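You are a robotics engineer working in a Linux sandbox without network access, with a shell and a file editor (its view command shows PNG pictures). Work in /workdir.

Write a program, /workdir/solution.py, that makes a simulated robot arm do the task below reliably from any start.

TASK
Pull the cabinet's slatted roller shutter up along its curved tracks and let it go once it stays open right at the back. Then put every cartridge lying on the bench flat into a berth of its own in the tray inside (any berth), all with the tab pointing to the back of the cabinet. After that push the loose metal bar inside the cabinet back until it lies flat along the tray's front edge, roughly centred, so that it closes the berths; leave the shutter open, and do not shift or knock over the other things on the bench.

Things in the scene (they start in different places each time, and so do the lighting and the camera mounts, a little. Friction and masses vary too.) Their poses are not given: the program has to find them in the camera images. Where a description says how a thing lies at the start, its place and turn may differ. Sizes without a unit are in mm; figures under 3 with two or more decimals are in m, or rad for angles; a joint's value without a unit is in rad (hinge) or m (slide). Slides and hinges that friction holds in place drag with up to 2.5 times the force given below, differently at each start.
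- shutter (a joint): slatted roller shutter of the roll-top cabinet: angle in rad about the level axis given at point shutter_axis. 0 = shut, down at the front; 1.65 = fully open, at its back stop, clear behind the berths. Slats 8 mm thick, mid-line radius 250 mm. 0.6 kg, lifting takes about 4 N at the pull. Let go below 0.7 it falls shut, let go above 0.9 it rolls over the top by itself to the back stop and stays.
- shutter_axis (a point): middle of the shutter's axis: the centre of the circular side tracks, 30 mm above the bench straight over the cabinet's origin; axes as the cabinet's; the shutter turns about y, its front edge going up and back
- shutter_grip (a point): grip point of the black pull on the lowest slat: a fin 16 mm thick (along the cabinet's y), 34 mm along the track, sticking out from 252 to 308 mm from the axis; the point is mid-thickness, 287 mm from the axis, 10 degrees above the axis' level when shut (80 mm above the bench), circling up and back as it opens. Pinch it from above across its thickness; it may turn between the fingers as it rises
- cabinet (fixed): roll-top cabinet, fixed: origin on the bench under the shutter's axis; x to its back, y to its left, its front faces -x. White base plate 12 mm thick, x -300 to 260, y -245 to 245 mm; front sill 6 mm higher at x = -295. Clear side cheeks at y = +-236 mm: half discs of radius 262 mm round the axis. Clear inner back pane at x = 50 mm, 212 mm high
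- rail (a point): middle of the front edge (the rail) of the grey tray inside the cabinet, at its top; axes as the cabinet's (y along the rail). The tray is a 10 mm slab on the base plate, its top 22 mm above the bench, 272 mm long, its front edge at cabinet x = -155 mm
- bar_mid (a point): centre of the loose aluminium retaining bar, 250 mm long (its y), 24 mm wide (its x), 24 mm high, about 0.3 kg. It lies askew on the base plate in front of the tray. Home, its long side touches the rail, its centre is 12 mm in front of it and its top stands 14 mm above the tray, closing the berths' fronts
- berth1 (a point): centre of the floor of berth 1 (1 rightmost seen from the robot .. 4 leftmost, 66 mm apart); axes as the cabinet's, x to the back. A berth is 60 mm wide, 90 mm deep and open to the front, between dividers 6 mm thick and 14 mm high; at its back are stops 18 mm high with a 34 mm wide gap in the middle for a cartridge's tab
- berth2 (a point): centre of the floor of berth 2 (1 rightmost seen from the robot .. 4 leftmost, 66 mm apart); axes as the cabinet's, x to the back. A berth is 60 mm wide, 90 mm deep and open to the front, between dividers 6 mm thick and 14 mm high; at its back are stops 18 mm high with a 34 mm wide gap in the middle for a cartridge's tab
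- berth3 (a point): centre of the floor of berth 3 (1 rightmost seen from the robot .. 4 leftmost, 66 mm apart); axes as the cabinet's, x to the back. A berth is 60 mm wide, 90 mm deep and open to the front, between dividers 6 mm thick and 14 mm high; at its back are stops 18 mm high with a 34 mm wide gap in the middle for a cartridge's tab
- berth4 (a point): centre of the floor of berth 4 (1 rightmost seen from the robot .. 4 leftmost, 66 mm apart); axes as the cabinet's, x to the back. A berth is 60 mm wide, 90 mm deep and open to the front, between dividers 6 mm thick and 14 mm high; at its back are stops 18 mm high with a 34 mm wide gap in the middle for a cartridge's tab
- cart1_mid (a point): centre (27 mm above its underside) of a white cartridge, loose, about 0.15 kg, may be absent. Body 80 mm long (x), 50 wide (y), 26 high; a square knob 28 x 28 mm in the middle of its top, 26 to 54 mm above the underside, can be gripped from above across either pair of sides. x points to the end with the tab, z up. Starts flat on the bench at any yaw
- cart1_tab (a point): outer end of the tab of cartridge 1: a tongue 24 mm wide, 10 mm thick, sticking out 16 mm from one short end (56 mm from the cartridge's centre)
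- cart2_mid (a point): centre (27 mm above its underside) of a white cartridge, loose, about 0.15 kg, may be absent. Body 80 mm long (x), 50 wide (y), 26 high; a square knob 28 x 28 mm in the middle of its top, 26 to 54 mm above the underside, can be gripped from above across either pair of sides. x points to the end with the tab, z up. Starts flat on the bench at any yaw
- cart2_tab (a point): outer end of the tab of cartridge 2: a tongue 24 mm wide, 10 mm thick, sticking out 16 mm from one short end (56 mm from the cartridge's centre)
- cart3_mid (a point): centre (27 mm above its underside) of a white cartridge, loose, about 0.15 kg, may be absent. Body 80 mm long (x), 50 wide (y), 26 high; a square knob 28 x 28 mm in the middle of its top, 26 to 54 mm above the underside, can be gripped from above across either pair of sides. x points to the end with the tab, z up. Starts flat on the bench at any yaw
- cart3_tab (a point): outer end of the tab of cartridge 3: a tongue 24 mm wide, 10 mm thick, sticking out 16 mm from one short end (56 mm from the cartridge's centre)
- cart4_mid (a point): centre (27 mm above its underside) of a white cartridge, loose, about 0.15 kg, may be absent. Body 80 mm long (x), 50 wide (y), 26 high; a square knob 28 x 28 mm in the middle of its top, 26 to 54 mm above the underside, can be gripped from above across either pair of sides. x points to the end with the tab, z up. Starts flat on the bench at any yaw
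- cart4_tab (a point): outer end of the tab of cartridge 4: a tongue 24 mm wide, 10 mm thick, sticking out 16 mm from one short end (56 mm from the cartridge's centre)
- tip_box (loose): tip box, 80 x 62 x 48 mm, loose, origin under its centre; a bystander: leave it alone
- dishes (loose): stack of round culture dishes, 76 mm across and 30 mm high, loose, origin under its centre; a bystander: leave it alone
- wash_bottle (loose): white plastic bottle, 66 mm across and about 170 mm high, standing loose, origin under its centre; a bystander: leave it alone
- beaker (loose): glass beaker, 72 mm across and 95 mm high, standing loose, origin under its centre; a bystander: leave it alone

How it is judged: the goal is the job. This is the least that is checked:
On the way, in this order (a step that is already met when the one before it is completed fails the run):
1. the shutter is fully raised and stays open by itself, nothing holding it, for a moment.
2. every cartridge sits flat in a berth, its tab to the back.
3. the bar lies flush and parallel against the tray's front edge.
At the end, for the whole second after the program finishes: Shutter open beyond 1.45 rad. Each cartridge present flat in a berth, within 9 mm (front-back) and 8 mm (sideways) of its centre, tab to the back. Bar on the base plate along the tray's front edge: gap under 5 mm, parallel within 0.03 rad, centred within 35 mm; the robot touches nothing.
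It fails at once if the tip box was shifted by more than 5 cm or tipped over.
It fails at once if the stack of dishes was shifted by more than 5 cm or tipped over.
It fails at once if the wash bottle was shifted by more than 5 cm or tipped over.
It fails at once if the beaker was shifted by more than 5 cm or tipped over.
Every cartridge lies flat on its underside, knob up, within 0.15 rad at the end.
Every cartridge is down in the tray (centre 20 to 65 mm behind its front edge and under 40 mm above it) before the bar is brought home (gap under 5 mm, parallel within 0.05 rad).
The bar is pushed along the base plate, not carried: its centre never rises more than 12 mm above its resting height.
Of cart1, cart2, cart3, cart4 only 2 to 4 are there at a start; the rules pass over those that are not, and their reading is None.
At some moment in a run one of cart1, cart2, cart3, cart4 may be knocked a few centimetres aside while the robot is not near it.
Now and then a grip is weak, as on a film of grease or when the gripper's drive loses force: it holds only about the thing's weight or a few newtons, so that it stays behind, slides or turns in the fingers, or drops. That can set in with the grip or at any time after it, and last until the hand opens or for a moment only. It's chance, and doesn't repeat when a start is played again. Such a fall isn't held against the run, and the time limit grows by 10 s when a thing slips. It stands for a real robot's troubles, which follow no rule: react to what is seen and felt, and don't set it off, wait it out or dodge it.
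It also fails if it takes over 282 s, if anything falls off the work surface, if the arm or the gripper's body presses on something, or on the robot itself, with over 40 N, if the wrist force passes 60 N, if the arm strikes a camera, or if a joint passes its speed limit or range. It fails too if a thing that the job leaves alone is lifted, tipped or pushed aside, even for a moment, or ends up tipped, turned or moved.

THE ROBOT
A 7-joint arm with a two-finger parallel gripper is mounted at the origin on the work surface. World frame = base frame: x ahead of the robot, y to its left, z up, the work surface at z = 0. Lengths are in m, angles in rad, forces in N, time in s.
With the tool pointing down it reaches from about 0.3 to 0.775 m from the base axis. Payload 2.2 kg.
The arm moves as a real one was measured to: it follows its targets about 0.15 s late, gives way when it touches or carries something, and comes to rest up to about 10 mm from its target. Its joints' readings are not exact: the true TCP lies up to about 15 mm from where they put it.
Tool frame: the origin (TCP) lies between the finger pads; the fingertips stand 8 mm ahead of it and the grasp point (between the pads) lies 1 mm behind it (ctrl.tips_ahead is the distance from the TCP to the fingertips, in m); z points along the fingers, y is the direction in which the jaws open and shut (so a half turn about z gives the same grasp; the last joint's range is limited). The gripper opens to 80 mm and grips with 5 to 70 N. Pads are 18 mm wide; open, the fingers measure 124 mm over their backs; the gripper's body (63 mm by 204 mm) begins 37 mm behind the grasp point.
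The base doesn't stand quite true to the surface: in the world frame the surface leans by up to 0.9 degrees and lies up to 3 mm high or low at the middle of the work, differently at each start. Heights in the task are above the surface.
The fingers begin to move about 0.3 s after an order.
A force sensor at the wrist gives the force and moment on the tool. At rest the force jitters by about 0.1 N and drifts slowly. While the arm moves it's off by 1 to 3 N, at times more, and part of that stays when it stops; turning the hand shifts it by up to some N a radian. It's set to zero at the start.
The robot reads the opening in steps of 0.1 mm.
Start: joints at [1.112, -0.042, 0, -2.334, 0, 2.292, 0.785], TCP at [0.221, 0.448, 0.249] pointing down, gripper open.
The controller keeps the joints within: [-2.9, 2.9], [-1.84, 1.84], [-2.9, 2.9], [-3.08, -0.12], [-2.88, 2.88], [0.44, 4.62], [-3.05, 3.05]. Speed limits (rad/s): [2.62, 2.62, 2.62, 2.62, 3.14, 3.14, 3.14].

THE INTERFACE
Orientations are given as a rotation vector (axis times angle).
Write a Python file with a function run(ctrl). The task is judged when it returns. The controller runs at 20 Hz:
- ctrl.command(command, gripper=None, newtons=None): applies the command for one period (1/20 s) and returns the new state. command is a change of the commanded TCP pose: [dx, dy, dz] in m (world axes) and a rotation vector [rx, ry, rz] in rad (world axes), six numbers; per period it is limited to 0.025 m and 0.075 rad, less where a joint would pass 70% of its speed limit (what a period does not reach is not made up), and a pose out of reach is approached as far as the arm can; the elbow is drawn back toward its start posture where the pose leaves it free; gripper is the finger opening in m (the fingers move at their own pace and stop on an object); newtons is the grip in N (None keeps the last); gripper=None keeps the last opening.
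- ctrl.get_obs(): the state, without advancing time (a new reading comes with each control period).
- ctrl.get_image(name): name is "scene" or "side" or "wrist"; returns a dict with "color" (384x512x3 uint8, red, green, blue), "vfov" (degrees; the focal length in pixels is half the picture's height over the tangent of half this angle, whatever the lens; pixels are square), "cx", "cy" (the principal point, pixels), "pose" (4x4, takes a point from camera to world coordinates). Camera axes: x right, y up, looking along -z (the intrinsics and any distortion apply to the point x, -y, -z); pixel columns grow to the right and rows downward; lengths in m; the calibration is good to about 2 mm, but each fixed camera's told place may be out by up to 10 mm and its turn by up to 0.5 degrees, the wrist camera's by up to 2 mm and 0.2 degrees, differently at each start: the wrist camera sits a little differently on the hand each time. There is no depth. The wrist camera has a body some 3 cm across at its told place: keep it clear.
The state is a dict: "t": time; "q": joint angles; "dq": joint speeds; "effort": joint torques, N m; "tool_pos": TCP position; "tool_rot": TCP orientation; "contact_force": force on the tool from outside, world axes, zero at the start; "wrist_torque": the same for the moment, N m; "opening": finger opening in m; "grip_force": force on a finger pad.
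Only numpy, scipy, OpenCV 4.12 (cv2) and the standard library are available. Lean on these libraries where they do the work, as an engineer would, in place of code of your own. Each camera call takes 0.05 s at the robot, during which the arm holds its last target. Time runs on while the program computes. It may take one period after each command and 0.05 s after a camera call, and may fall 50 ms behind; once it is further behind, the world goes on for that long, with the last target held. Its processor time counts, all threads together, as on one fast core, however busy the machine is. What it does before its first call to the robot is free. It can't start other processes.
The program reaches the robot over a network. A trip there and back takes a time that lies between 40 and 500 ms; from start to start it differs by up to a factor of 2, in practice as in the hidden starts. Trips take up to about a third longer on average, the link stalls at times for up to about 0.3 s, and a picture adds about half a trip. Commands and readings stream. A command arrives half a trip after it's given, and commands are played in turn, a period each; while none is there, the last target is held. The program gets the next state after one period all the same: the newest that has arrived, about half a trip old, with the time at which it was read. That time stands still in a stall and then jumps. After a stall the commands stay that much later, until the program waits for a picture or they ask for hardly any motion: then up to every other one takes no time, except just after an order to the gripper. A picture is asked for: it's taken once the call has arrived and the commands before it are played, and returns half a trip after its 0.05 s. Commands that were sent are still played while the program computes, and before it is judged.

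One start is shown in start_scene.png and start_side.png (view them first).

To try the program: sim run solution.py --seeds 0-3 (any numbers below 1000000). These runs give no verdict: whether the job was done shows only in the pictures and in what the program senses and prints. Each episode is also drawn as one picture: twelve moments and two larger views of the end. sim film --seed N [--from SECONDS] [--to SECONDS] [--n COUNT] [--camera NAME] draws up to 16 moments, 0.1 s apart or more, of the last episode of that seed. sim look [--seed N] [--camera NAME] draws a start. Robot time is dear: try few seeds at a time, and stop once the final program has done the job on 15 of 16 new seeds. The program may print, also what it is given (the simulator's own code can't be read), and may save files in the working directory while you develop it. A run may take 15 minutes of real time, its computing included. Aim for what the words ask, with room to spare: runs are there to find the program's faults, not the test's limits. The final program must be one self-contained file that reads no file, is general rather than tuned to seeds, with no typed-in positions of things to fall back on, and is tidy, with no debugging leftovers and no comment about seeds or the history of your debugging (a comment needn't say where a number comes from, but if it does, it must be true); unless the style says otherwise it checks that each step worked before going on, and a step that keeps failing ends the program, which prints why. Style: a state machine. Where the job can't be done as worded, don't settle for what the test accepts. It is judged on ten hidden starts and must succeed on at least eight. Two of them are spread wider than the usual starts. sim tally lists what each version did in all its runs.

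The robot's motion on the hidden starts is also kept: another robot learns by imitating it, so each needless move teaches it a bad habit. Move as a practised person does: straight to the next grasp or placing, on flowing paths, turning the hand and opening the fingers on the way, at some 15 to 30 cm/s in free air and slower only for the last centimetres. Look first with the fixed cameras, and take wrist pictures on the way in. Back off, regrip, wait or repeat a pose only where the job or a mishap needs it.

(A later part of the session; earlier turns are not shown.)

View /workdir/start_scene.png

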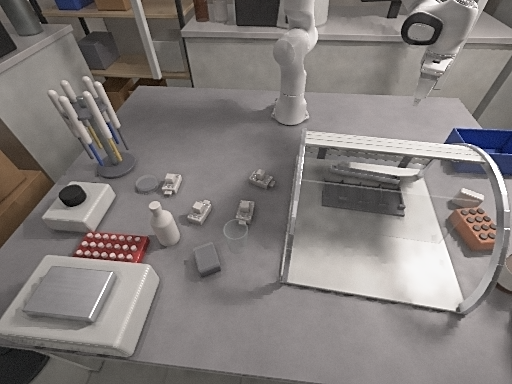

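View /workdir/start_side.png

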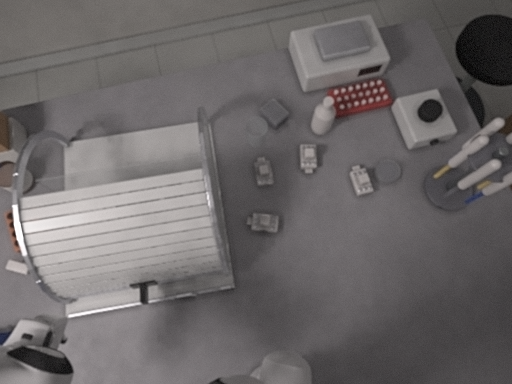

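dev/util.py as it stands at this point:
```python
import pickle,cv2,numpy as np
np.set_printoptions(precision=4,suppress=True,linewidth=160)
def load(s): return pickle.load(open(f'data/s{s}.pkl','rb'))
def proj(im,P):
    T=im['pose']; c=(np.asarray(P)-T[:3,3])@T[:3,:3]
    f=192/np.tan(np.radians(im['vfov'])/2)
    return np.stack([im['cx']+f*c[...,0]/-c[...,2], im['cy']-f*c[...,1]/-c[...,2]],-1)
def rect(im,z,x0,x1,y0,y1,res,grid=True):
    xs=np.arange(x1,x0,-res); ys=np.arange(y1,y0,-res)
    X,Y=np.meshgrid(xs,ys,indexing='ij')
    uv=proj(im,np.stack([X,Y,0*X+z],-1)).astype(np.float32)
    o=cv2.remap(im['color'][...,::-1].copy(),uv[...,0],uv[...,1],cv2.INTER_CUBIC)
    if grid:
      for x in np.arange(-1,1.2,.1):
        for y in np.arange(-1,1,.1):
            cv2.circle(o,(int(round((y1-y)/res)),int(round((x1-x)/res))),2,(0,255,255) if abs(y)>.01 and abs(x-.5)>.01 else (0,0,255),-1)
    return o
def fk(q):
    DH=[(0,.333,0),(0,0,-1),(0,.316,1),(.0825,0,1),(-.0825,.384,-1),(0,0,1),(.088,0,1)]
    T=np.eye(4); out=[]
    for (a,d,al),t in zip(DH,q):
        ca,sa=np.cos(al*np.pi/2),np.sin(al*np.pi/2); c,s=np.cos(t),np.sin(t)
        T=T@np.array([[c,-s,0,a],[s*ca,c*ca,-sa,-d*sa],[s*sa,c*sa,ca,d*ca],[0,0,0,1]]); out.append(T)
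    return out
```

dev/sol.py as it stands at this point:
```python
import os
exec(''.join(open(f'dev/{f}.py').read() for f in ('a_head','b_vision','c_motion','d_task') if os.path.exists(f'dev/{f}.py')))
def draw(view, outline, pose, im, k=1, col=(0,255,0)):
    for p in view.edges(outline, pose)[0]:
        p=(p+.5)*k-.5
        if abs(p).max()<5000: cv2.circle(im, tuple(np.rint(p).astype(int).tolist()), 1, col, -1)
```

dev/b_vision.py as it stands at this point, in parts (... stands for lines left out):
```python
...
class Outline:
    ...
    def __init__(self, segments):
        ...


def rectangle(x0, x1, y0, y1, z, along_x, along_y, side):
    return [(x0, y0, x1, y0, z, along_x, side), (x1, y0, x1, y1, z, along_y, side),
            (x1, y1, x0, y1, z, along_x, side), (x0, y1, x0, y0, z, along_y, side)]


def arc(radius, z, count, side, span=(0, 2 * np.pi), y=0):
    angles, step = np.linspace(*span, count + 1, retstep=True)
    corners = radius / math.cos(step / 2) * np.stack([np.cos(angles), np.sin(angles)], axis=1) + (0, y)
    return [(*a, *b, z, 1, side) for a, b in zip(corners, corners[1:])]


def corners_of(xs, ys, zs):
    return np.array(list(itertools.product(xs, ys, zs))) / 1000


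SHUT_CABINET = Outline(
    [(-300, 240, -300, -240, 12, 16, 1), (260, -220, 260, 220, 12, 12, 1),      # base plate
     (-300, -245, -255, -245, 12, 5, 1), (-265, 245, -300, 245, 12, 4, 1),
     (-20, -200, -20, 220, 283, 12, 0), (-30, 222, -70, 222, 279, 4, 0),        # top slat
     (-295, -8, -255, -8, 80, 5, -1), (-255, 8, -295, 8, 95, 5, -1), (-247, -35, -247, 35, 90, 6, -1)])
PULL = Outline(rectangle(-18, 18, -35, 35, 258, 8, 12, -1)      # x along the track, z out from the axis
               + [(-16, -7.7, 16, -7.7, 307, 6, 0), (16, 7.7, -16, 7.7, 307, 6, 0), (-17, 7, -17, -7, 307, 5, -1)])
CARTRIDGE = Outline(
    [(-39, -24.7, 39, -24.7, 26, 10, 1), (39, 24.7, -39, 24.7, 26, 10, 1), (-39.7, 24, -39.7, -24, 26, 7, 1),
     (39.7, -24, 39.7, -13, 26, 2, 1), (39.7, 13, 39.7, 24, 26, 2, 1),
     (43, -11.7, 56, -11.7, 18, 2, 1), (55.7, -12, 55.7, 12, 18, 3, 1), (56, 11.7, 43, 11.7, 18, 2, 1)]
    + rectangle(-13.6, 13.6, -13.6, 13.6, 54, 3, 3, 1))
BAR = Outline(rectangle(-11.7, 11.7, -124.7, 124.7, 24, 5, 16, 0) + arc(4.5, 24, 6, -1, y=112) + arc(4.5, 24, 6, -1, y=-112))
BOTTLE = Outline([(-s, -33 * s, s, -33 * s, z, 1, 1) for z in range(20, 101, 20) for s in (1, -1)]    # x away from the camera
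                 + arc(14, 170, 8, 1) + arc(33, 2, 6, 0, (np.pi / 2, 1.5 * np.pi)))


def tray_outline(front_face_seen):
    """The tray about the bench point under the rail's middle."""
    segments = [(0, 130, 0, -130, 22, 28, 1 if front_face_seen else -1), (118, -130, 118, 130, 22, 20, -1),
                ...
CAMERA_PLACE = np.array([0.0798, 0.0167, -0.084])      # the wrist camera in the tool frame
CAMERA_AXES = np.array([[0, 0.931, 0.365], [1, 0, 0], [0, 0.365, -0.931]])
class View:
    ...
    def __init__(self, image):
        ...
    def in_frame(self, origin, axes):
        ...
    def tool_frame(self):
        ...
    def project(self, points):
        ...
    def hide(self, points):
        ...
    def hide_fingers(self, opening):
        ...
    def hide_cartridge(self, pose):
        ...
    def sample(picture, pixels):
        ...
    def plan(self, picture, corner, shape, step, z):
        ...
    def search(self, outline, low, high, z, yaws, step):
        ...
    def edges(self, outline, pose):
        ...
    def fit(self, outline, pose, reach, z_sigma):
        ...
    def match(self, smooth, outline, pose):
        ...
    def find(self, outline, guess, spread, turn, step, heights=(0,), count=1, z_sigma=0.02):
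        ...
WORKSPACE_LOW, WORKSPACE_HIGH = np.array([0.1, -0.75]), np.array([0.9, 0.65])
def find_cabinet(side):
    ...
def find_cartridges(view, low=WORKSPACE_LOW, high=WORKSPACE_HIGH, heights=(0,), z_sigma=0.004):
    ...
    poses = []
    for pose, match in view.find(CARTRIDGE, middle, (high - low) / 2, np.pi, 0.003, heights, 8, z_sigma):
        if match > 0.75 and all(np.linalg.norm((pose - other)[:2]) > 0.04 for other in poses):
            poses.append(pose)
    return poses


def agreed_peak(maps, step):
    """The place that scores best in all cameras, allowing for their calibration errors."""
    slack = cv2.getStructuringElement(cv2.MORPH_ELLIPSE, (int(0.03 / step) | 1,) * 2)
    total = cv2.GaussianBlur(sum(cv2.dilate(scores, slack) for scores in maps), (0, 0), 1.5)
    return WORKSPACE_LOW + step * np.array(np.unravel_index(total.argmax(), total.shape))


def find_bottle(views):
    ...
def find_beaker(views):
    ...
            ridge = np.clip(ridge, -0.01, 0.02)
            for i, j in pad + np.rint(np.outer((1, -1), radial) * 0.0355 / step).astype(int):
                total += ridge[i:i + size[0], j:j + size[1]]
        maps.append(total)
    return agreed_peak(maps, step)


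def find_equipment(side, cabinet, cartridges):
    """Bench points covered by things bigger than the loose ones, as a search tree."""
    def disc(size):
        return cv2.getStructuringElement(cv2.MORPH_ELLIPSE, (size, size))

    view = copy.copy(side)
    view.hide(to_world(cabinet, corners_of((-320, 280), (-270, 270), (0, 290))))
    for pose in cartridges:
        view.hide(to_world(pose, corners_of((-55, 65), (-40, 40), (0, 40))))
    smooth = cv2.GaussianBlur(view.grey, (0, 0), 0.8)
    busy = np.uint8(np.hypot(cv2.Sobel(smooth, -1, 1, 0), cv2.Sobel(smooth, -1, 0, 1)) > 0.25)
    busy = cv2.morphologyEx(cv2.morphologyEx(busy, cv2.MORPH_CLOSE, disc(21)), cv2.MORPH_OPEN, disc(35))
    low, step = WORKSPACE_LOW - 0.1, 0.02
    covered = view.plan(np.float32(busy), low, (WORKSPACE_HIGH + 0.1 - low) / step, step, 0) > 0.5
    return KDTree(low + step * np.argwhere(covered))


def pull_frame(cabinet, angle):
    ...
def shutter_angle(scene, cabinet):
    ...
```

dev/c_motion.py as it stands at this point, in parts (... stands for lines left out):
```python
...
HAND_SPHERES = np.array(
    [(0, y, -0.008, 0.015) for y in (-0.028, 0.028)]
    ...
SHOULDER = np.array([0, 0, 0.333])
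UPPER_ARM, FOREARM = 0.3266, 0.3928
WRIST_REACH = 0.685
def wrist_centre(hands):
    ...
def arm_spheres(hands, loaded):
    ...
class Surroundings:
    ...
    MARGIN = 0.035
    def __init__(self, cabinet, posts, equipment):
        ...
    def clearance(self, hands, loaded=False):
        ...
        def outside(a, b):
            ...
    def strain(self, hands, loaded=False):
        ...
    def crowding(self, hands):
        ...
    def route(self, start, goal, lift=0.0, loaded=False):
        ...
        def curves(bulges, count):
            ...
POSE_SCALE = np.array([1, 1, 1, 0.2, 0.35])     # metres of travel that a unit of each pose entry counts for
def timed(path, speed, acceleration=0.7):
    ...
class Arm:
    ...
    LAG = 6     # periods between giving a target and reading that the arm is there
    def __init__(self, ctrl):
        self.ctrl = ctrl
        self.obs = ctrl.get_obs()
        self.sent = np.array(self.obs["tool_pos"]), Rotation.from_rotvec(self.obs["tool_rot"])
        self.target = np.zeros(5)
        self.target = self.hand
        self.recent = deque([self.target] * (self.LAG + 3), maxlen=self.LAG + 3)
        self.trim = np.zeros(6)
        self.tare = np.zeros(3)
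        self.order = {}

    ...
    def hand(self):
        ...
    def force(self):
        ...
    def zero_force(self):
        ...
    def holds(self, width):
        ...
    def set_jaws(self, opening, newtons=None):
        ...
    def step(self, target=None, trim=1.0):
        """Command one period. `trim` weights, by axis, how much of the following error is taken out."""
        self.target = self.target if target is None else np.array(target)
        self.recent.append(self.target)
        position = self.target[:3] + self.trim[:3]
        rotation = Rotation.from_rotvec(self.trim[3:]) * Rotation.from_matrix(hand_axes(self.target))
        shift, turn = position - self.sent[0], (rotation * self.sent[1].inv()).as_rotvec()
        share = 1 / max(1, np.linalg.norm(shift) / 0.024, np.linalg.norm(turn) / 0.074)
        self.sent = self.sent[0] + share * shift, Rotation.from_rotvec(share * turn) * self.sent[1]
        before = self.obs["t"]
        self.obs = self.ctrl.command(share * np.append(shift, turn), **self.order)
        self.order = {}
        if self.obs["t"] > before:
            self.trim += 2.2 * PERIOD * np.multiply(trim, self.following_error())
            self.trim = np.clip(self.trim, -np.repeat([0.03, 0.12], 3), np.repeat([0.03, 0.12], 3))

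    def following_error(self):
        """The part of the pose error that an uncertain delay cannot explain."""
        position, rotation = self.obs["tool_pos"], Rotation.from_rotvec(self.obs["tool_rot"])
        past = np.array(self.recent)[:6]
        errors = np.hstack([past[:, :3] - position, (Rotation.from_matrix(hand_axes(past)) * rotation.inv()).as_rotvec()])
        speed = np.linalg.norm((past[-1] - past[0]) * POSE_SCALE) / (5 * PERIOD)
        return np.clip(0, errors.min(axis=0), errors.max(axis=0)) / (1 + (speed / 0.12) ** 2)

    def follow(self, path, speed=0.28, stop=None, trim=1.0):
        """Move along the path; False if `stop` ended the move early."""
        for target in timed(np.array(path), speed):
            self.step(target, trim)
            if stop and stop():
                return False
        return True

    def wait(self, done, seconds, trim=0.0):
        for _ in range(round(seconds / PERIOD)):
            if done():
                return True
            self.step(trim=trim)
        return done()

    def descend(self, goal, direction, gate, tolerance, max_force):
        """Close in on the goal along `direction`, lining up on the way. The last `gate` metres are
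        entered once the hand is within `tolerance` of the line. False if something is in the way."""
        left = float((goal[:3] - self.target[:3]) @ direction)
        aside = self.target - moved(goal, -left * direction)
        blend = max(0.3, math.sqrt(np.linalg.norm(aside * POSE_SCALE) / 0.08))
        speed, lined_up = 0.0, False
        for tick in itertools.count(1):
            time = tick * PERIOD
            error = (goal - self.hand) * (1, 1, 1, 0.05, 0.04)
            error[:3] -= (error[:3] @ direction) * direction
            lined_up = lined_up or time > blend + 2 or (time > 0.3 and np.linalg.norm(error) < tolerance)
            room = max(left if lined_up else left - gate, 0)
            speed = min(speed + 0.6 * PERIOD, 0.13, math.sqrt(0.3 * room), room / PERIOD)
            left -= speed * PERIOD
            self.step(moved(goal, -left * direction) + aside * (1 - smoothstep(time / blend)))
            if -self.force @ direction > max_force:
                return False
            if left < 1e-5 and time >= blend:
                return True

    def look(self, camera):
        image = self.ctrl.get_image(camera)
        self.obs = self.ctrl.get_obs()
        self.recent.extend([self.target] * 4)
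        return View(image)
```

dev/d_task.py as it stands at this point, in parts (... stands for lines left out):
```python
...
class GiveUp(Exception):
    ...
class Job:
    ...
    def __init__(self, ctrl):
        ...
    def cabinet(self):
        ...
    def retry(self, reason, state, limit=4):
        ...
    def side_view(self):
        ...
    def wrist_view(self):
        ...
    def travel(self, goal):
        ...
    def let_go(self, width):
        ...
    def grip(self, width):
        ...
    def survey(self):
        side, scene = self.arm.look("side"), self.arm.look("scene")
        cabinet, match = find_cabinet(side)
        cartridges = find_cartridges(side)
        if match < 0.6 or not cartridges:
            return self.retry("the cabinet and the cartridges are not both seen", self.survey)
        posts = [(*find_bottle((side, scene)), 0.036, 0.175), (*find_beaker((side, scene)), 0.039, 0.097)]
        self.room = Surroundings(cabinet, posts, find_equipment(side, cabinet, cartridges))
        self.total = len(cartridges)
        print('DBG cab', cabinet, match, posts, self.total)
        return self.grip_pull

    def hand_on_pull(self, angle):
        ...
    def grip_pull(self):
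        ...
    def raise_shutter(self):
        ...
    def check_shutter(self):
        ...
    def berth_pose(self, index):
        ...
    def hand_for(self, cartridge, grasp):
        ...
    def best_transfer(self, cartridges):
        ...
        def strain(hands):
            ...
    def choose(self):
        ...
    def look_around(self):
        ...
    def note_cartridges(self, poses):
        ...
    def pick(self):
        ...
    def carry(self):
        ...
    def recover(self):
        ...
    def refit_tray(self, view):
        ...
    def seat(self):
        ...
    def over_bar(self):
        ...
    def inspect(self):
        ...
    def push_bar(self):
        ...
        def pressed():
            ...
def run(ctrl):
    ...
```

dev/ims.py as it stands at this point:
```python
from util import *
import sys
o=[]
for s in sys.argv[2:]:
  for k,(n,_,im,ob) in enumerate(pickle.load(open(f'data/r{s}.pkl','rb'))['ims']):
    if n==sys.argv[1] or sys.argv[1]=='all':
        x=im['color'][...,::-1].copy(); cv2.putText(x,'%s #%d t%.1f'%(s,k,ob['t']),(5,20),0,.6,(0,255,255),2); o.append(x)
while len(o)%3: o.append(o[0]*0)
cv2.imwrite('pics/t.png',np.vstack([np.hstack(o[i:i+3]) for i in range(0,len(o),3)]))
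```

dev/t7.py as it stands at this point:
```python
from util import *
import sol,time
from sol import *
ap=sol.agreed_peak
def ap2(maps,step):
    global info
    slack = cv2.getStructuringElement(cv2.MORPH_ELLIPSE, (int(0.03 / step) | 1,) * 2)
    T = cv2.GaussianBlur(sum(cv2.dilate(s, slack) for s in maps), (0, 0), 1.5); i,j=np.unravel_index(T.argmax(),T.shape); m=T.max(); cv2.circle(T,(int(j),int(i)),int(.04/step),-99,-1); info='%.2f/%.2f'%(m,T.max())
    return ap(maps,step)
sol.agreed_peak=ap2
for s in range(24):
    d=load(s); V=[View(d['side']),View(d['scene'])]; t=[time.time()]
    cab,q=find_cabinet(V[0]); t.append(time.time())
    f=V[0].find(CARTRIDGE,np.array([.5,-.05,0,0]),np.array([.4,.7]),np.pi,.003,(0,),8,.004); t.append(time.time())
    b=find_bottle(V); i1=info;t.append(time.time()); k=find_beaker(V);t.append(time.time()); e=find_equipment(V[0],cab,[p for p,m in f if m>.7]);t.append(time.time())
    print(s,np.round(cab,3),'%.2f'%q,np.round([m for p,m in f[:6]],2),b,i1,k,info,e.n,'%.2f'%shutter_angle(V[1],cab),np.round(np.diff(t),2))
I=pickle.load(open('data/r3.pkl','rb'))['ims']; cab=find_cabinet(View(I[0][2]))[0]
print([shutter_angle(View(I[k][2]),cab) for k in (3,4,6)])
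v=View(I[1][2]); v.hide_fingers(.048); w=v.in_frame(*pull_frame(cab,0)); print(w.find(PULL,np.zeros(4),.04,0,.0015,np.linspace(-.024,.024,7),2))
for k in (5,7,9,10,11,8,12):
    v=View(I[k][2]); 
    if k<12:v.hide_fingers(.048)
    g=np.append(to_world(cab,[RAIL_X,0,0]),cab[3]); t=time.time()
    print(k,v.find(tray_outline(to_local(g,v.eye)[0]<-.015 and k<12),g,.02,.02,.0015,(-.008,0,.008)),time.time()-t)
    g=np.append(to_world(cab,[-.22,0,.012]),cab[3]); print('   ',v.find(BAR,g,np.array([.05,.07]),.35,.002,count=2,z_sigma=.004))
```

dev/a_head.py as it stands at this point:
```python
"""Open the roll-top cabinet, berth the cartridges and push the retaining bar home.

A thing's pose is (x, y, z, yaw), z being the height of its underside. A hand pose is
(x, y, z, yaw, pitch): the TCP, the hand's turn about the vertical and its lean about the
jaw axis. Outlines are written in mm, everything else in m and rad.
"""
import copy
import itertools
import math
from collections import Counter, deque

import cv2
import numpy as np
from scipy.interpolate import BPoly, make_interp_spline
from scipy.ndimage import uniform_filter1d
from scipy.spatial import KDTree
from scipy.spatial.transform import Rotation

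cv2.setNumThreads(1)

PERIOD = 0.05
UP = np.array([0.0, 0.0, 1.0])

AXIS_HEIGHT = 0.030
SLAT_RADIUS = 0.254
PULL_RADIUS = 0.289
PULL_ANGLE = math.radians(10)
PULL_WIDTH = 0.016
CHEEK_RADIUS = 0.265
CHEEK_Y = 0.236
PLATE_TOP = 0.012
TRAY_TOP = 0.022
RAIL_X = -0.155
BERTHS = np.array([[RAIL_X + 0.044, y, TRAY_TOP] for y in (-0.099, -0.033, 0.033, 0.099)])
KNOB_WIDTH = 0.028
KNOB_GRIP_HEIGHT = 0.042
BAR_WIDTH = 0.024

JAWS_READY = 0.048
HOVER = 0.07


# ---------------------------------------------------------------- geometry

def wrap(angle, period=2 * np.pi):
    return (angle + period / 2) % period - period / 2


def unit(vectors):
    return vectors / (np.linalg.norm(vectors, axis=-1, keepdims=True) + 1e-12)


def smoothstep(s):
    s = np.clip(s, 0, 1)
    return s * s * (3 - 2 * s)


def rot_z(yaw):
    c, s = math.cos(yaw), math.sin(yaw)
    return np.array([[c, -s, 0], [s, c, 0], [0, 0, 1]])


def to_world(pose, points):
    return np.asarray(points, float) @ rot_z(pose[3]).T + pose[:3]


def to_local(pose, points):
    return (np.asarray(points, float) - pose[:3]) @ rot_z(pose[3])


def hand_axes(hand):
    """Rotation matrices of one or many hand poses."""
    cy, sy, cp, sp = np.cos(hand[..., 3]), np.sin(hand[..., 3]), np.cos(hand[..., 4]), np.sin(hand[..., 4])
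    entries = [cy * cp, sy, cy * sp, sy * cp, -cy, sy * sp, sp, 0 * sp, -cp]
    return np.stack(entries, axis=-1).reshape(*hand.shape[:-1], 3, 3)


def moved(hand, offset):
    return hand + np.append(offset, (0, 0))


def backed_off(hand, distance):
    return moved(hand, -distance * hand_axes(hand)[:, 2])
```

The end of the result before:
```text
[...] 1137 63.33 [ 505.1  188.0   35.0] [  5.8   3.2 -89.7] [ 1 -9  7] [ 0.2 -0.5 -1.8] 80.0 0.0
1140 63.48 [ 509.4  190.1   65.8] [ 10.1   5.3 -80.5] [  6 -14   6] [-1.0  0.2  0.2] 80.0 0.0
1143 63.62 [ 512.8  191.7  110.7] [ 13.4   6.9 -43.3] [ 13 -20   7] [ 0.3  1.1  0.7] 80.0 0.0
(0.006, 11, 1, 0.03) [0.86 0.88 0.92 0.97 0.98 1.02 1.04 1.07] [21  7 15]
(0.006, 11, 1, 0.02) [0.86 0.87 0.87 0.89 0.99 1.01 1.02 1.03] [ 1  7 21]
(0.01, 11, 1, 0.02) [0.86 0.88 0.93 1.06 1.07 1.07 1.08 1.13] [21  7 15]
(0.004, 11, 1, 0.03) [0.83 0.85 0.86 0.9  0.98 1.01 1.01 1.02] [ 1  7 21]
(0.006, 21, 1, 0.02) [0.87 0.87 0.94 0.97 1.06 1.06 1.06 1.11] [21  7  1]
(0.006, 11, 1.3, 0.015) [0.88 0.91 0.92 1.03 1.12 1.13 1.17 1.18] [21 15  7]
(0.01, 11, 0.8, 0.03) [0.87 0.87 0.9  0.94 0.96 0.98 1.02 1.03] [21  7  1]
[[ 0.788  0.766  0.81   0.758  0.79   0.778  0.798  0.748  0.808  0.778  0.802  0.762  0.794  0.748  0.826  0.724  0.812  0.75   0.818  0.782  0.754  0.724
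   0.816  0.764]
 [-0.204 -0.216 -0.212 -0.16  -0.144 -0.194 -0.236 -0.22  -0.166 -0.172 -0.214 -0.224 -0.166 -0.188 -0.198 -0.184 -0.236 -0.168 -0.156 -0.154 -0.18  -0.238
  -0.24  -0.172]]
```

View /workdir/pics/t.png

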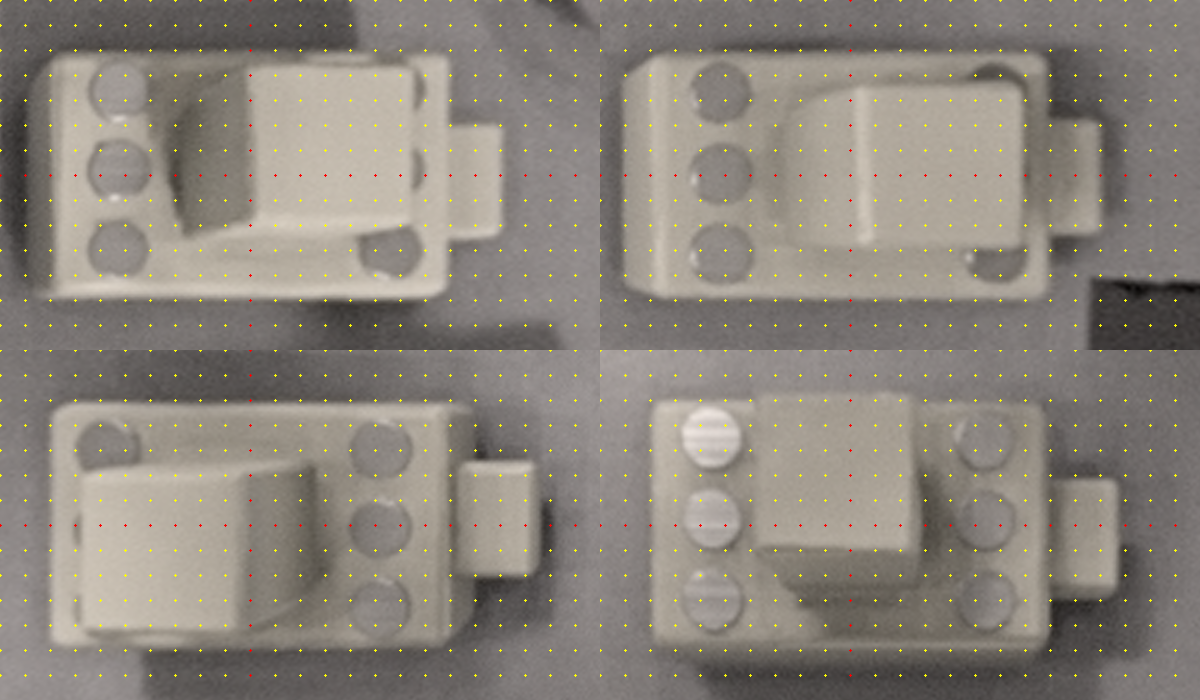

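```bash
cd /workdir; python3 - <<'E'
import re
def rep(s,a,b):
    assert s.count(a)==1,(s.count(a),a); return s.replace(a,b)
s=open('dev/b_vision.py').read()
a=s.index('def agreed_peak'); b=s.index('def find_equipment')
s=s[:a]+'''def agreed_peaks(maps, step, free):
    """The free place that scores best in all cameras, allowing for their calibration errors, and its close rivals."""
    slack = cv2.getStructuringElement(cv2.MORPH_ELLIPSE, (int(0.03 / step) | 1,) * 2)
    total = cv2.GaussianBlur(sum(cv2.dilate(scores, slack) for scores in maps), (0, 0), 1.5)
    peaks = []
    for _ in range(30):
        i, j = np.unravel_index(total.argmax(), total.shape)
        place = WORKSPACE_LOW + step * np.array([i, j])
        if free(place):
            peaks.append((place, total[i, j]))
        cv2.circle(total, (int(j), int(i)), int(0.05 / step), 0, -1)
    return [place for place, score in peaks[:3] if score > 0.85 * peaks[0][1]]


def find_bottle(views, free):
    maps = []
    for view in views:
        dx, dy = (WORKSPACE_LOW + WORKSPACE_HIGH) / 2 - view.eye[:2]
        bearings = math.atan2(dy, dx) + np.linspace(-1.2, 1.2, 9)
        maps.append(view.search(BOTTLE, WORKSPACE_LOW, WORKSPACE_HIGH, 0, bearings, 0.003).max(axis=0))
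    return agreed_peaks(maps, 0.003, free)


def find_beaker(views, free):
    """The glass shows mainly by its rim, a faint thin ring; strong edges of other things are played down."""
    step, pad, maps = 0.002, 20, []
    size = np.rint((WORKSPACE_HIGH - WORKSPACE_LOW) / step).astype(int)
    for view in views:
        flat = cv2.GaussianBlur(view.plan(view.grey, WORKSPACE_LOW - pad * step, size + 2 * pad, step, 0.095), (0, 0), 1.3)
        xx, xy, yy = (cv2.patchNaNs(cv2.Sobel(flat, -1, *order, scale=-0.25), 0) for order in ((0, 2), (1, 1), (2, 0)))
        energy = xx * xx + 2 * xy * xy + yy * yy
        norm = np.sqrt(energy + 0.006 ** 2) * (1 + cv2.blur(energy, (11, 11)) / 0.015 ** 2)
        straight, diagonal = (xx - yy) / norm, 2 * xy / norm
        total = np.zeros(size, np.float32)
        for angle in np.arange(24) * np.pi / 24:
            ridge = math.cos(2 * angle) * straight + math.sin(2 * angle) * diagonal
            for i, j in pad + np.rint(np.outer((1, -1), (math.cos(angle), math.sin(angle))) * 0.0355 / step).astype(int):
                total += ridge[i:i + size[0], j:j + size[1]]
        maps.append(total)
    return agreed_peaks(maps, step, free)


'''+s[b:]
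a=s.index('CARTRIDGE = Outline('); b=s.index('BAR = ')
s=s[:a]+'''CARTRIDGE_EDGES = (
    [(-39, -24.7, 39, -24.7, 26, 10, 1), (39, 24.7, -39, 24.7, 26, 10, 1), (-39.7, 24, -39.7, -24, 26, 7, 1),
     (39.7, -24, 39.7, -13, 26, 2, 1), (39.7, 13, 39.7, 24, 26, 2, 1),
     (43, -11.7, 56, -11.7, 18, 2, 1), (55.7, -12, 55.7, 12, 18, 3, 1), (56, 11.7, 43, 11.7, 18, 2, 1)]
    + rectangle(-13.6, 13.6, -13.6, 13.6, 54, 3, 3, 1))
CARTRIDGE = Outline(CARTRIDGE_EDGES)
CARTRIDGE_CLOSE_UP = Outline([(*edge[:6], 0) for edge in CARTRIDGE_EDGES]     # may lie in the hand's shadow
                             + [edge for cap in itertools.product((-27, 27), (-16, 0, 16)) for edge in arc(6, 27.5, 8, 0, cap)])
'''+s[b:]
s=rep(s,"def arc(radius, z, count, side, span=(0, 2 * np.pi), y=0):","def arc(radius, z, count, side, centre=(0, 0), span=(0, 2 * np.pi)):")
s=rep(s,"axis=1) + (0, y)","axis=1) + centre")
s=rep(s,"arc(4.5, 24, 6, -1, y=112) + arc(4.5, 24, 6, -1, y=-112))","arc(4.5, 24, 8, 0, (0, 112)) + arc(4.5, 24, 8, 0, (0, -112)))")
s=rep(s,"0, (np.pi / 2, 1.5 * np.pi)))","0, span=(np.pi / 2, 1.5 * np.pi)))")
open('dev/b_vision.py','w').write(s)

s=open('dev/c_motion.py').read()
s=rep(s,"        self.tare = np.zeros(3)\n","        self.trims = deque([self.trim] * self.LAG, maxlen=self.LAG)\n        self.error = np.zeros(6)\n        self.tare = np.zeros(3)\n")
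a=s.index('        if self.obs["t"] > before:'); b=s.index('    def follow(')
s=s[:a]+'''        if self.obs["t"] > before:
            self.update_trim(trim)
        self.trims.append(self.trim)

    def update_trim(self, weights):
        """Take out the error that neither an uncertain delay nor the trim still under way explains."""
        position, rotation = self.obs["tool_pos"], Rotation.from_rotvec(self.obs["tool_rot"])
        past = np.array(self.recent)[:6]
        errors = np.hstack([past[:, :3] - position, (Rotation.from_matrix(hand_axes(past)) * rotation.inv()).as_rotvec()])
        errors -= self.trim - self.trims[0]
        self.error = np.clip(0, errors.min(axis=0), errors.max(axis=0))
        speed = np.linalg.norm((past[-1] - past[0]) * POSE_SCALE) / (5 * PERIOD)
        limit = np.repeat([0.025, 0.1], 3)
        self.trim = np.clip(self.trim + 0.3 / (1 + speed / 0.03) * np.multiply(weights, self.error), -limit, limit)

'''+s[b:]
a=s.index('    def descend('); b=s.index('    def look(')
s=s[:a]+'''    def descend(self, goal, direction, gate, tolerance, max_force):
        """Close in on the goal along `direction`, lining up on the way. The last `gate` metres are
        entered once the hand follows within `tolerance`. False if something is in the way."""
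        left = float((goal[:3] - self.target[:3]) @ direction)
        aside = self.target - moved(goal, -left * direction)
        blend = max(0.3, math.sqrt(np.linalg.norm(aside * POSE_SCALE) / 0.08))
        speed, lined_up = 0.0, False
        for tick in itertools.count(1):
            time = tick * PERIOD
            error = (self.error[:3] - (self.error[:3] @ direction) * direction) / tolerance
            if left >= gate or not lined_up:
                lined_up = time > blend + 2 or (time > blend - 0.15 and np.linalg.norm(error) < 1)
            room = max(left if lined_up else left - gate, 0)
            speed = min(speed + 0.6 * PERIOD, math.sqrt(0.2 * max(left, 0)), math.sqrt(room), room / PERIOD)
            left -= speed * PERIOD
            self.step(moved(goal, -left * direction) + aside * (1 - smoothstep(time / blend)))
            if -self.force @ direction > max_force:
                return False
            if left < 1e-5 and time >= blend:
                return True

'''+s[b:]
s=rep(s,"[self.target] * 4)","[self.target] * self.LAG)")
open('dev/c_motion.py','w').write(s)

s=open('dev/d_task.py').read()
a=s.index('        posts = [(*find_bottle'); b=s.index('        self.total = len(')
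s=s[:a]+'''        equipment = find_equipment(side, cabinet, cartridges)

        def free(place):
            return (np.any(np.abs(to_local(cabinet, (*place, 0))[:2]) > (0.33, 0.27)) and equipment.query(place)[0] > 0.015
                    and all(np.linalg.norm(place - pose[:2]) > 0.06 for pose in cartridges))

        posts = [(*place, 0.036, 0.175) for place in find_bottle((side, scene), free)]
        posts += [(*place, 0.039, 0.097) for place in find_beaker((side, scene), free)]
        self.room = Surroundings(cabinet, posts, equipment)
'''+s[b:]
open('dev/d_task.py','w').write(s)
E
sed -i 's/RAIL_X + 0.044,/RAIL_X + 0.043,/' dev/a_head.py
cat > dev/t9.py <<'E'
from util import *
from sol import *
import sol
class Fake:
    def __init__(s,d): s.d=d
    def get_obs(s): return s.d['obs']
    def get_image(s,n): return s.d[n]
if __name__=='__main__':
  ims=[]; sol.print=lambda *a:0
  for s in range(24):
    d=load(s); j=Job(Fake(d)); j.survey(); v=View(d['side']); im=d['side']['color'][...,::-1].copy()
    for p in v.project(np.c_[j.room.equipment.data,np.zeros(j.room.equipment.n)]): cv2.circle(im,p.astype(int).tolist(),1,(0,0,255),-1)
    for p in j.room.posts: draw(v,Outline(arc(36,p[3]*1000,16,0)),np.array([p[0],p[1],0,0]),im,1,(0,255,0) if p[3]<.1 else (255,255,0))
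    cv2.putText(im,str(s),(135,20),0,.6,(0,255,255),2); ims.append(im[:300,128:])
  cv2.imwrite('pics/t.png',np.vstack([np.hstack(ims[i:i+4]) for i in range(0,24,4)]))
  I=pickle.load(open('data/r3.pkl','rb'))['ims']
  for k,g in ((7,np.pi),(11,np.pi),(15,0),(19,np.pi/2)):
    v=View(I[k][2]); v.hide_fingers(.028); t,a=v.tool_frame(); y=math.atan2(a[0,1],-a[1,1]); e=np.append(t-.042*UP,y-g)
    h,m=v.find(CARTRIDGE_CLOSE_UP,e,.01,.04,.001,(-.008,-.004,0,.004),z_sigma=.004)[0]; print(to_local(e,h[:3]),h[3]-e[3],m)
  for k,y in ((5,-.35),(9,-1.96),(13,2.71),(17,-3.2)):
    v=View(I[k][2]); v.hide_fingers(.048); t,_=v.tool_frame(); p,m=v.find(CARTRIDGE,np.array([t[0],t[1],0,y]),.025,.15,.002)[0]; print(p,m,v.fit(CARTRIDGE_CLOSE_UP,p,3,.02))
E
python3 dev/t9.py
```

View /workdir/pics/t.png

```text
[-0.0019  0.0007 -0.0042] 0.024325706583492313 0.6265236806061308
[-0.0001  0.0013 -0.0014] 0.020874864025851814 0.6015079565215529
[ 0.0017 -0.0008 -0.0035] 0.02772394240125118 0.6704793294270833
[-0.0001 -0.0031 -0.0031] 0.006012574989233552 0.8257275631553248
[ 0.5076 -0.311   0.0046 -0.3301] 0.8841855621337891 (array([ 0.5076, -0.3109,  0.0048, -0.3291]), 0.7372188957370057)
[ 0.4261 -0.3859  0.0006 -1.9444] 0.8906422067195812 (array([ 0.4259, -0.3861,  0.0007, -1.9416]), 0.7277769005816915)
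[ 0.5821 -0.2514  0.007   2.7115] 0.8932929992675781 (array([ 0.5823, -0.2516,  0.0068,  2.7186]), 0.7148347192881058)
[ 0.4426 -0.2057  0.0015 -3.2091] 0.8152210998535157 (array([ 0.4422, -0.2057,  0.0031, -3.2026]), 0.7653546235999282)
```

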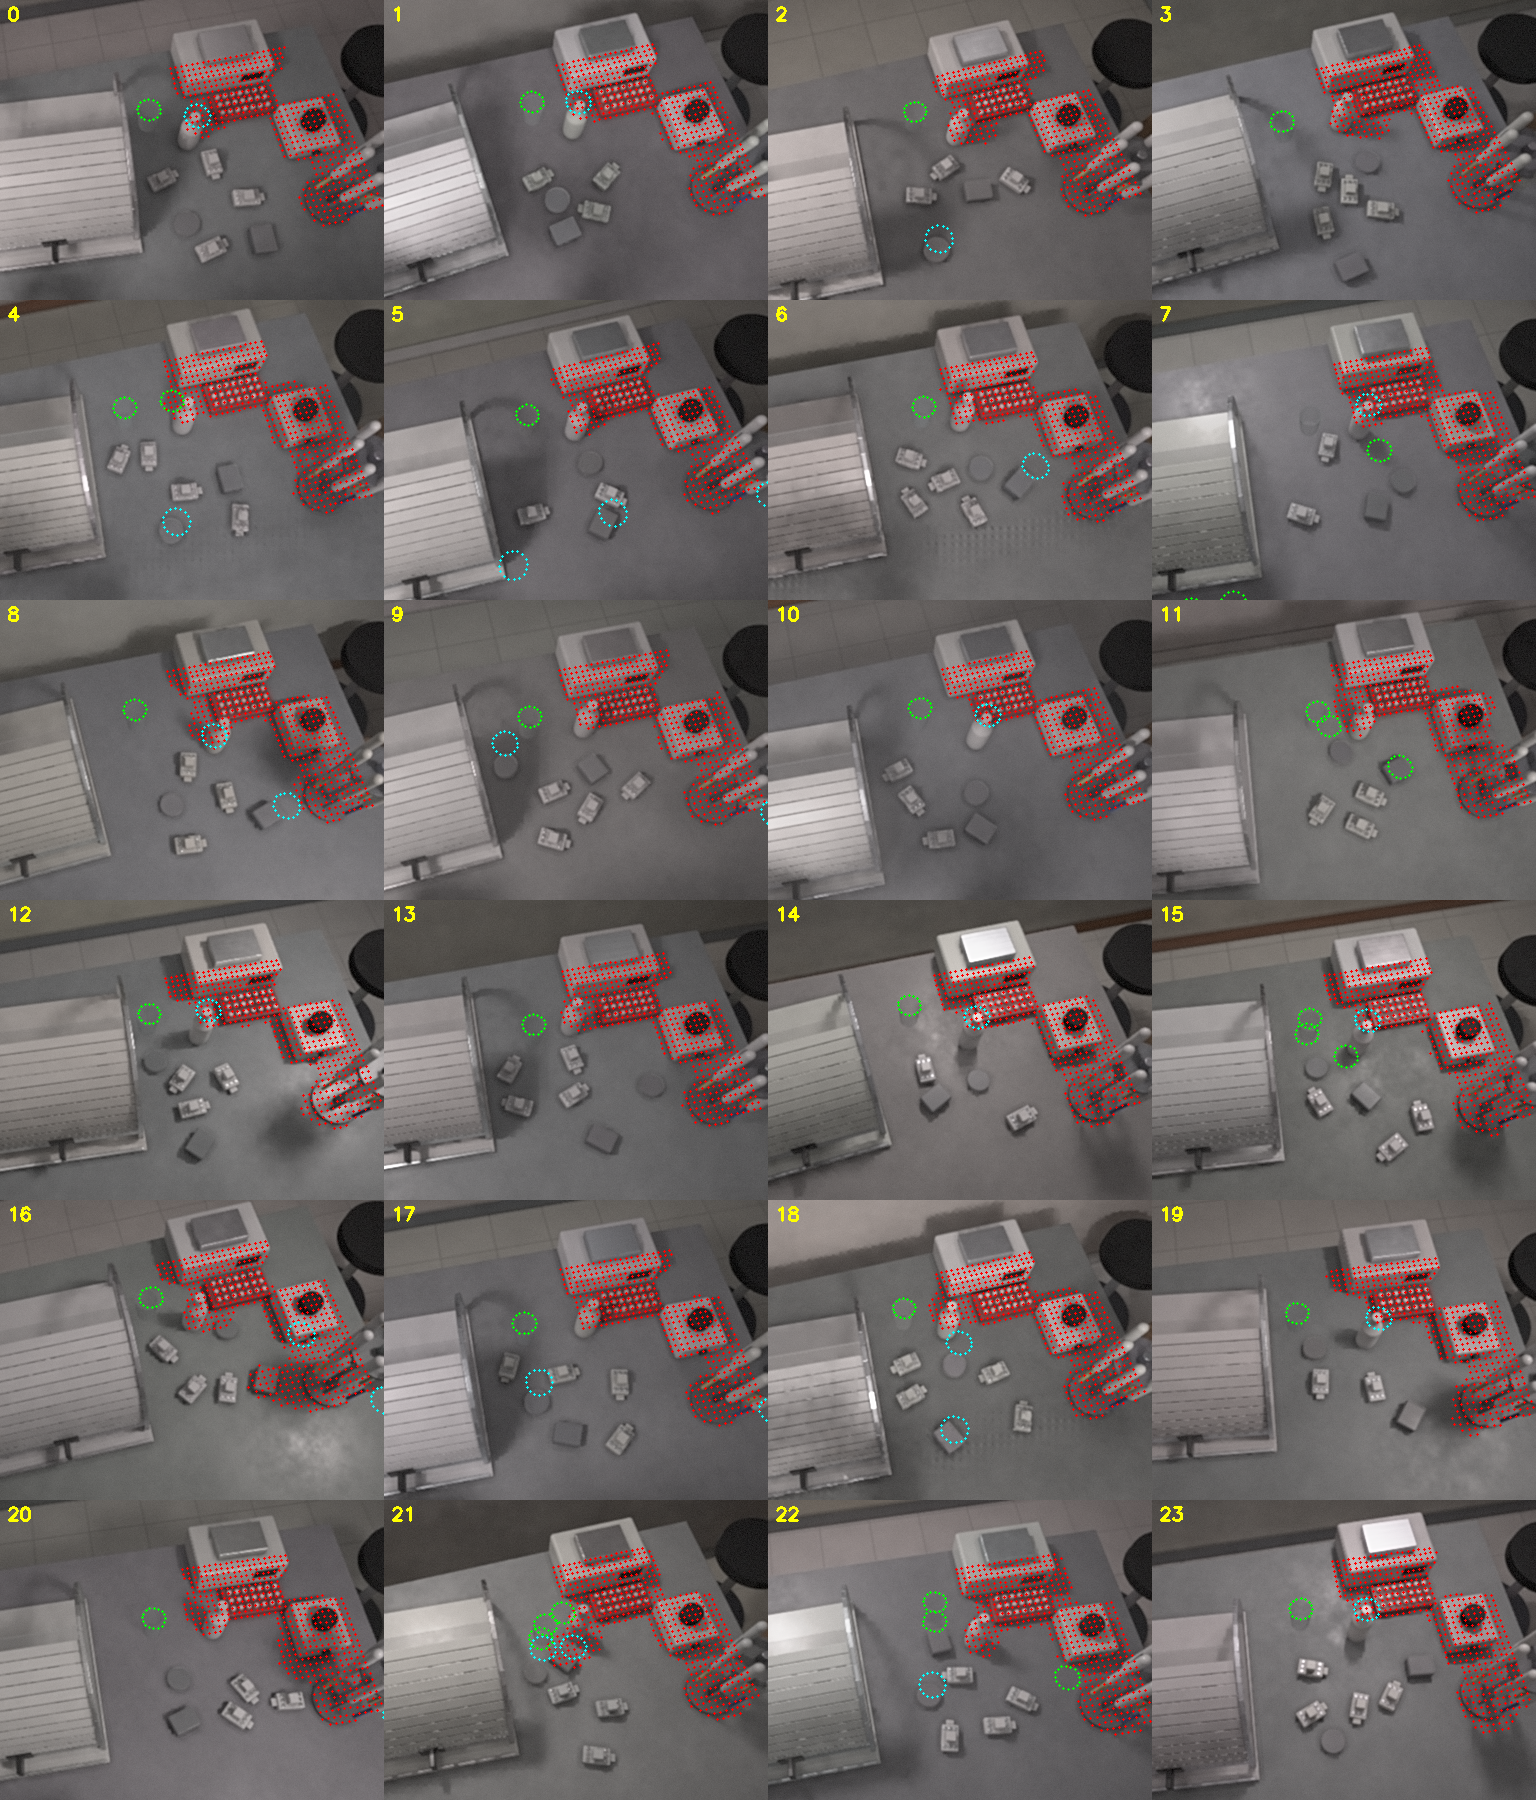

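```bash
cd /workdir; cat > dev/t8.py <<'E'
from util import *
from sol import *
def beak(view,z,r,eps=.006,kg=11,sig=1.3,calm=.015):
    step, pad = 0.002, 20
    size = np.rint((WORKSPACE_HIGH - WORKSPACE_LOW) / step).astype(int)
    flat = view.plan(view.grey, WORKSPACE_LOW - pad * step, size + 2 * pad, step, z)
    flat = cv2.GaussianBlur(flat, (0, 0), sig)
    xx, xy, yy = (cv2.patchNaNs(cv2.Sobel(flat, -1, *order, scale=-0.25), 0) for order in ((0, 2), (1, 1), (2, 0)))
    e=xx*xx+2*xy*xy+yy*yy
    norm = np.sqrt(e+eps**2)*(1+cv2.blur(e,(kg,kg))/calm**2)
    xx, xy, yy = xx / norm, xy / norm, yy / norm
    total = np.zeros(size, np.float32)
    for angle in np.arange(24) * np.pi / 24:
        c, s = math.cos(angle), math.sin(angle)
        ridge = c * c * xx + 2 * c * s * xy + s * s * yy
        ridge -= (xx + yy - ridge)
        for radius in (r / step, -r / step):
            i, j = pad + round(radius * c), pad + round(radius * s)
            total += ridge[i:i + size[0], j:j + size[1]]
    return total
P=np.array([[0.788,0.812,0.81,0.758,0.79,0.778,0.798,0.748,0.808,0.778,0.802,0.762,0.794,0.748,0.826,0.78,0.808,0.75,0.818,0.782,0.754,0.724,0.816,0.764],[-0.204,-0.21,-0.212,-0.16,-0.144,-0.194,-0.236,-0.2,-0.166,-0.172,-0.214,-0.224,-0.166,-0.188,-0.198,-0.2,-0.214,-0.168,-0.156,-0.154,-0.18,-0.238,-0.235,-0.172]]).T
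o=[[],[]]
for s in range(24):
    for k,n in enumerate(('side','scene')):
        v=View(load(s)[n]); i,j=np.rint((P[s]-WORKSPACE_LOW)/.002).astype(int); W=beak(v,.095,.0355)[i-7:i+8,j-7:j+8]; p=WORKSPACE_LOW+.002*(np.array(np.unravel_index(W.argmax(),W.shape))+(i-7,j-7))
        X,Y=np.meshgrid(np.arange(.06,-.13,-.001),np.arange(.06,-.06,-.001),indexing='ij'); d=p-v.eye[:2]
        g=v.sample(v.grey,v.project(to_world(np.r_[p,0,math.atan2(d[1],d[0])],np.stack([X,Y,0*X+.095],-1)))); o[k].append(g-np.median(g))
r=[]
for k in (0,1):
    m=np.median(o[k],0)*2; r+=[np.hstack(o[k][:12]+[m]),np.hstack(o[k][12:]+[m])]
cv2.imwrite('pics/t.png',np.clip(128+np.vstack(r)*500,0,255).astype(np.uint8))
E
python3 dev/t8.py
```

View /workdir/pics/t.png

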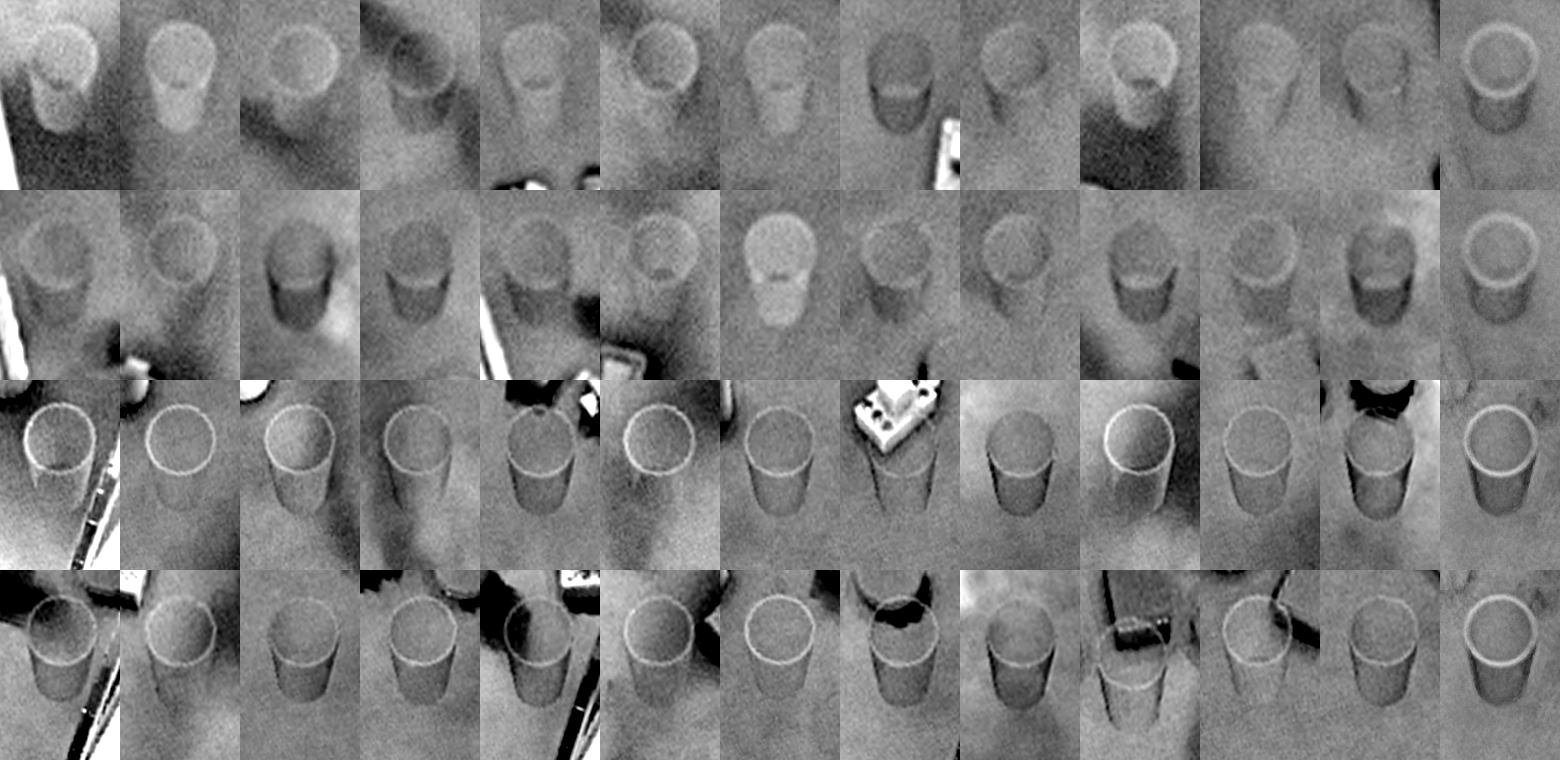

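```bash
cd /workdir; sed -i '/^o=\[\[\]/,$d' dev/t8.py; cat >> dev/t8.py <<'E'
P[21]=(.76,-.22)
WALL=Outline([(-s,-36*s,s,-36*s,z,1,1) for z in range(5,70,15) for s in (1,-1)]+arc(36,2,6,1,span=(np.pi/2,1.5*np.pi)))
import copy
def walls(v,k):
    v=copy.copy(v); v.grey=v.grey*k
    dx, dy = (WORKSPACE_LOW + WORKSPACE_HIGH) / 2 - v.eye[:2]
    b=math.atan2(dy, dx) + np.linspace(-1.2, 1.2, 9)
    return cv2.resize(np.abs(v.search(WALL,WORKSPACE_LOW,WORKSPACE_HIGH,0,b,.003)).max(0),(700,400))
VV=[[View(load(s)[n]) for n in ('side','scene')] for s in range(24)]
WW=[[walls(v,4) for v in V] for V in VV]
for par in ((.006,11,1.3,.015),(.008,11,1.1,.025)):
  RR=[[beak(v,.095,.0338,*par) for v in V] for V in VV]
  for w in (0,5,10,20):
    R=[]
    for s in range(24):
        sl=cv2.getStructuringElement(2,(15,15)); T=cv2.GaussianBlur(sum(cv2.dilate(r+w*x,sl) for r,x in zip(RR[s],WW[s])),(0,0),1.5)
        i,j=np.rint((P[s]-WORKSPACE_LOW)/.002).astype(int); m=T[i-8:i+9,j-8:j+9].max(); cv2.circle(T,(int(j),int(i)),20,0,-1); R.append(m/T.max())
    print(par,w,np.round(np.sort(R)[:8],2),np.argsort(R)[:3])
E
python3 dev/t8.py
```

```text
(0.006, 11, 1.3, 0.015) 0 [0.97 1.   1.22 1.28 1.44 1.63 1.67 1.72] [ 7 21 11]
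(0.006, 11, 1.3, 0.015) 5 [1.   1.09 1.2  1.27 1.51 1.58 1.68 1.68] [21  7 11]
(0.006, 11, 1.3, 0.015) 10 [1.   1.14 1.17 1.26 1.55 1.57 1.62 1.65] [21  7 11]
(0.006, 11, 1.3, 0.015) 20 [0.99 1.12 1.15 1.22 1.3  1.39 1.43 1.44] [21 11  7]
(0.008, 11, 1.1, 0.025) 0 [1.   1.01 1.15 1.16 1.56 1.57 1.62 1.66] [ 7 21 11]
(0.008, 11, 1.1, 0.025) 5 [1.01 1.09 1.14 1.18 1.52 1.53 1.62 1.64] [21  7 11]
(0.008, 11, 1.1, 0.025) 10 [1.   1.12 1.14 1.19 1.45 1.47 1.56 1.59] [21 11  7]
(0.008, 11, 1.1, 0.025) 20 [0.99 1.07 1.15 1.19 1.33 1.34 1.35 1.39] [21 11  7]
```

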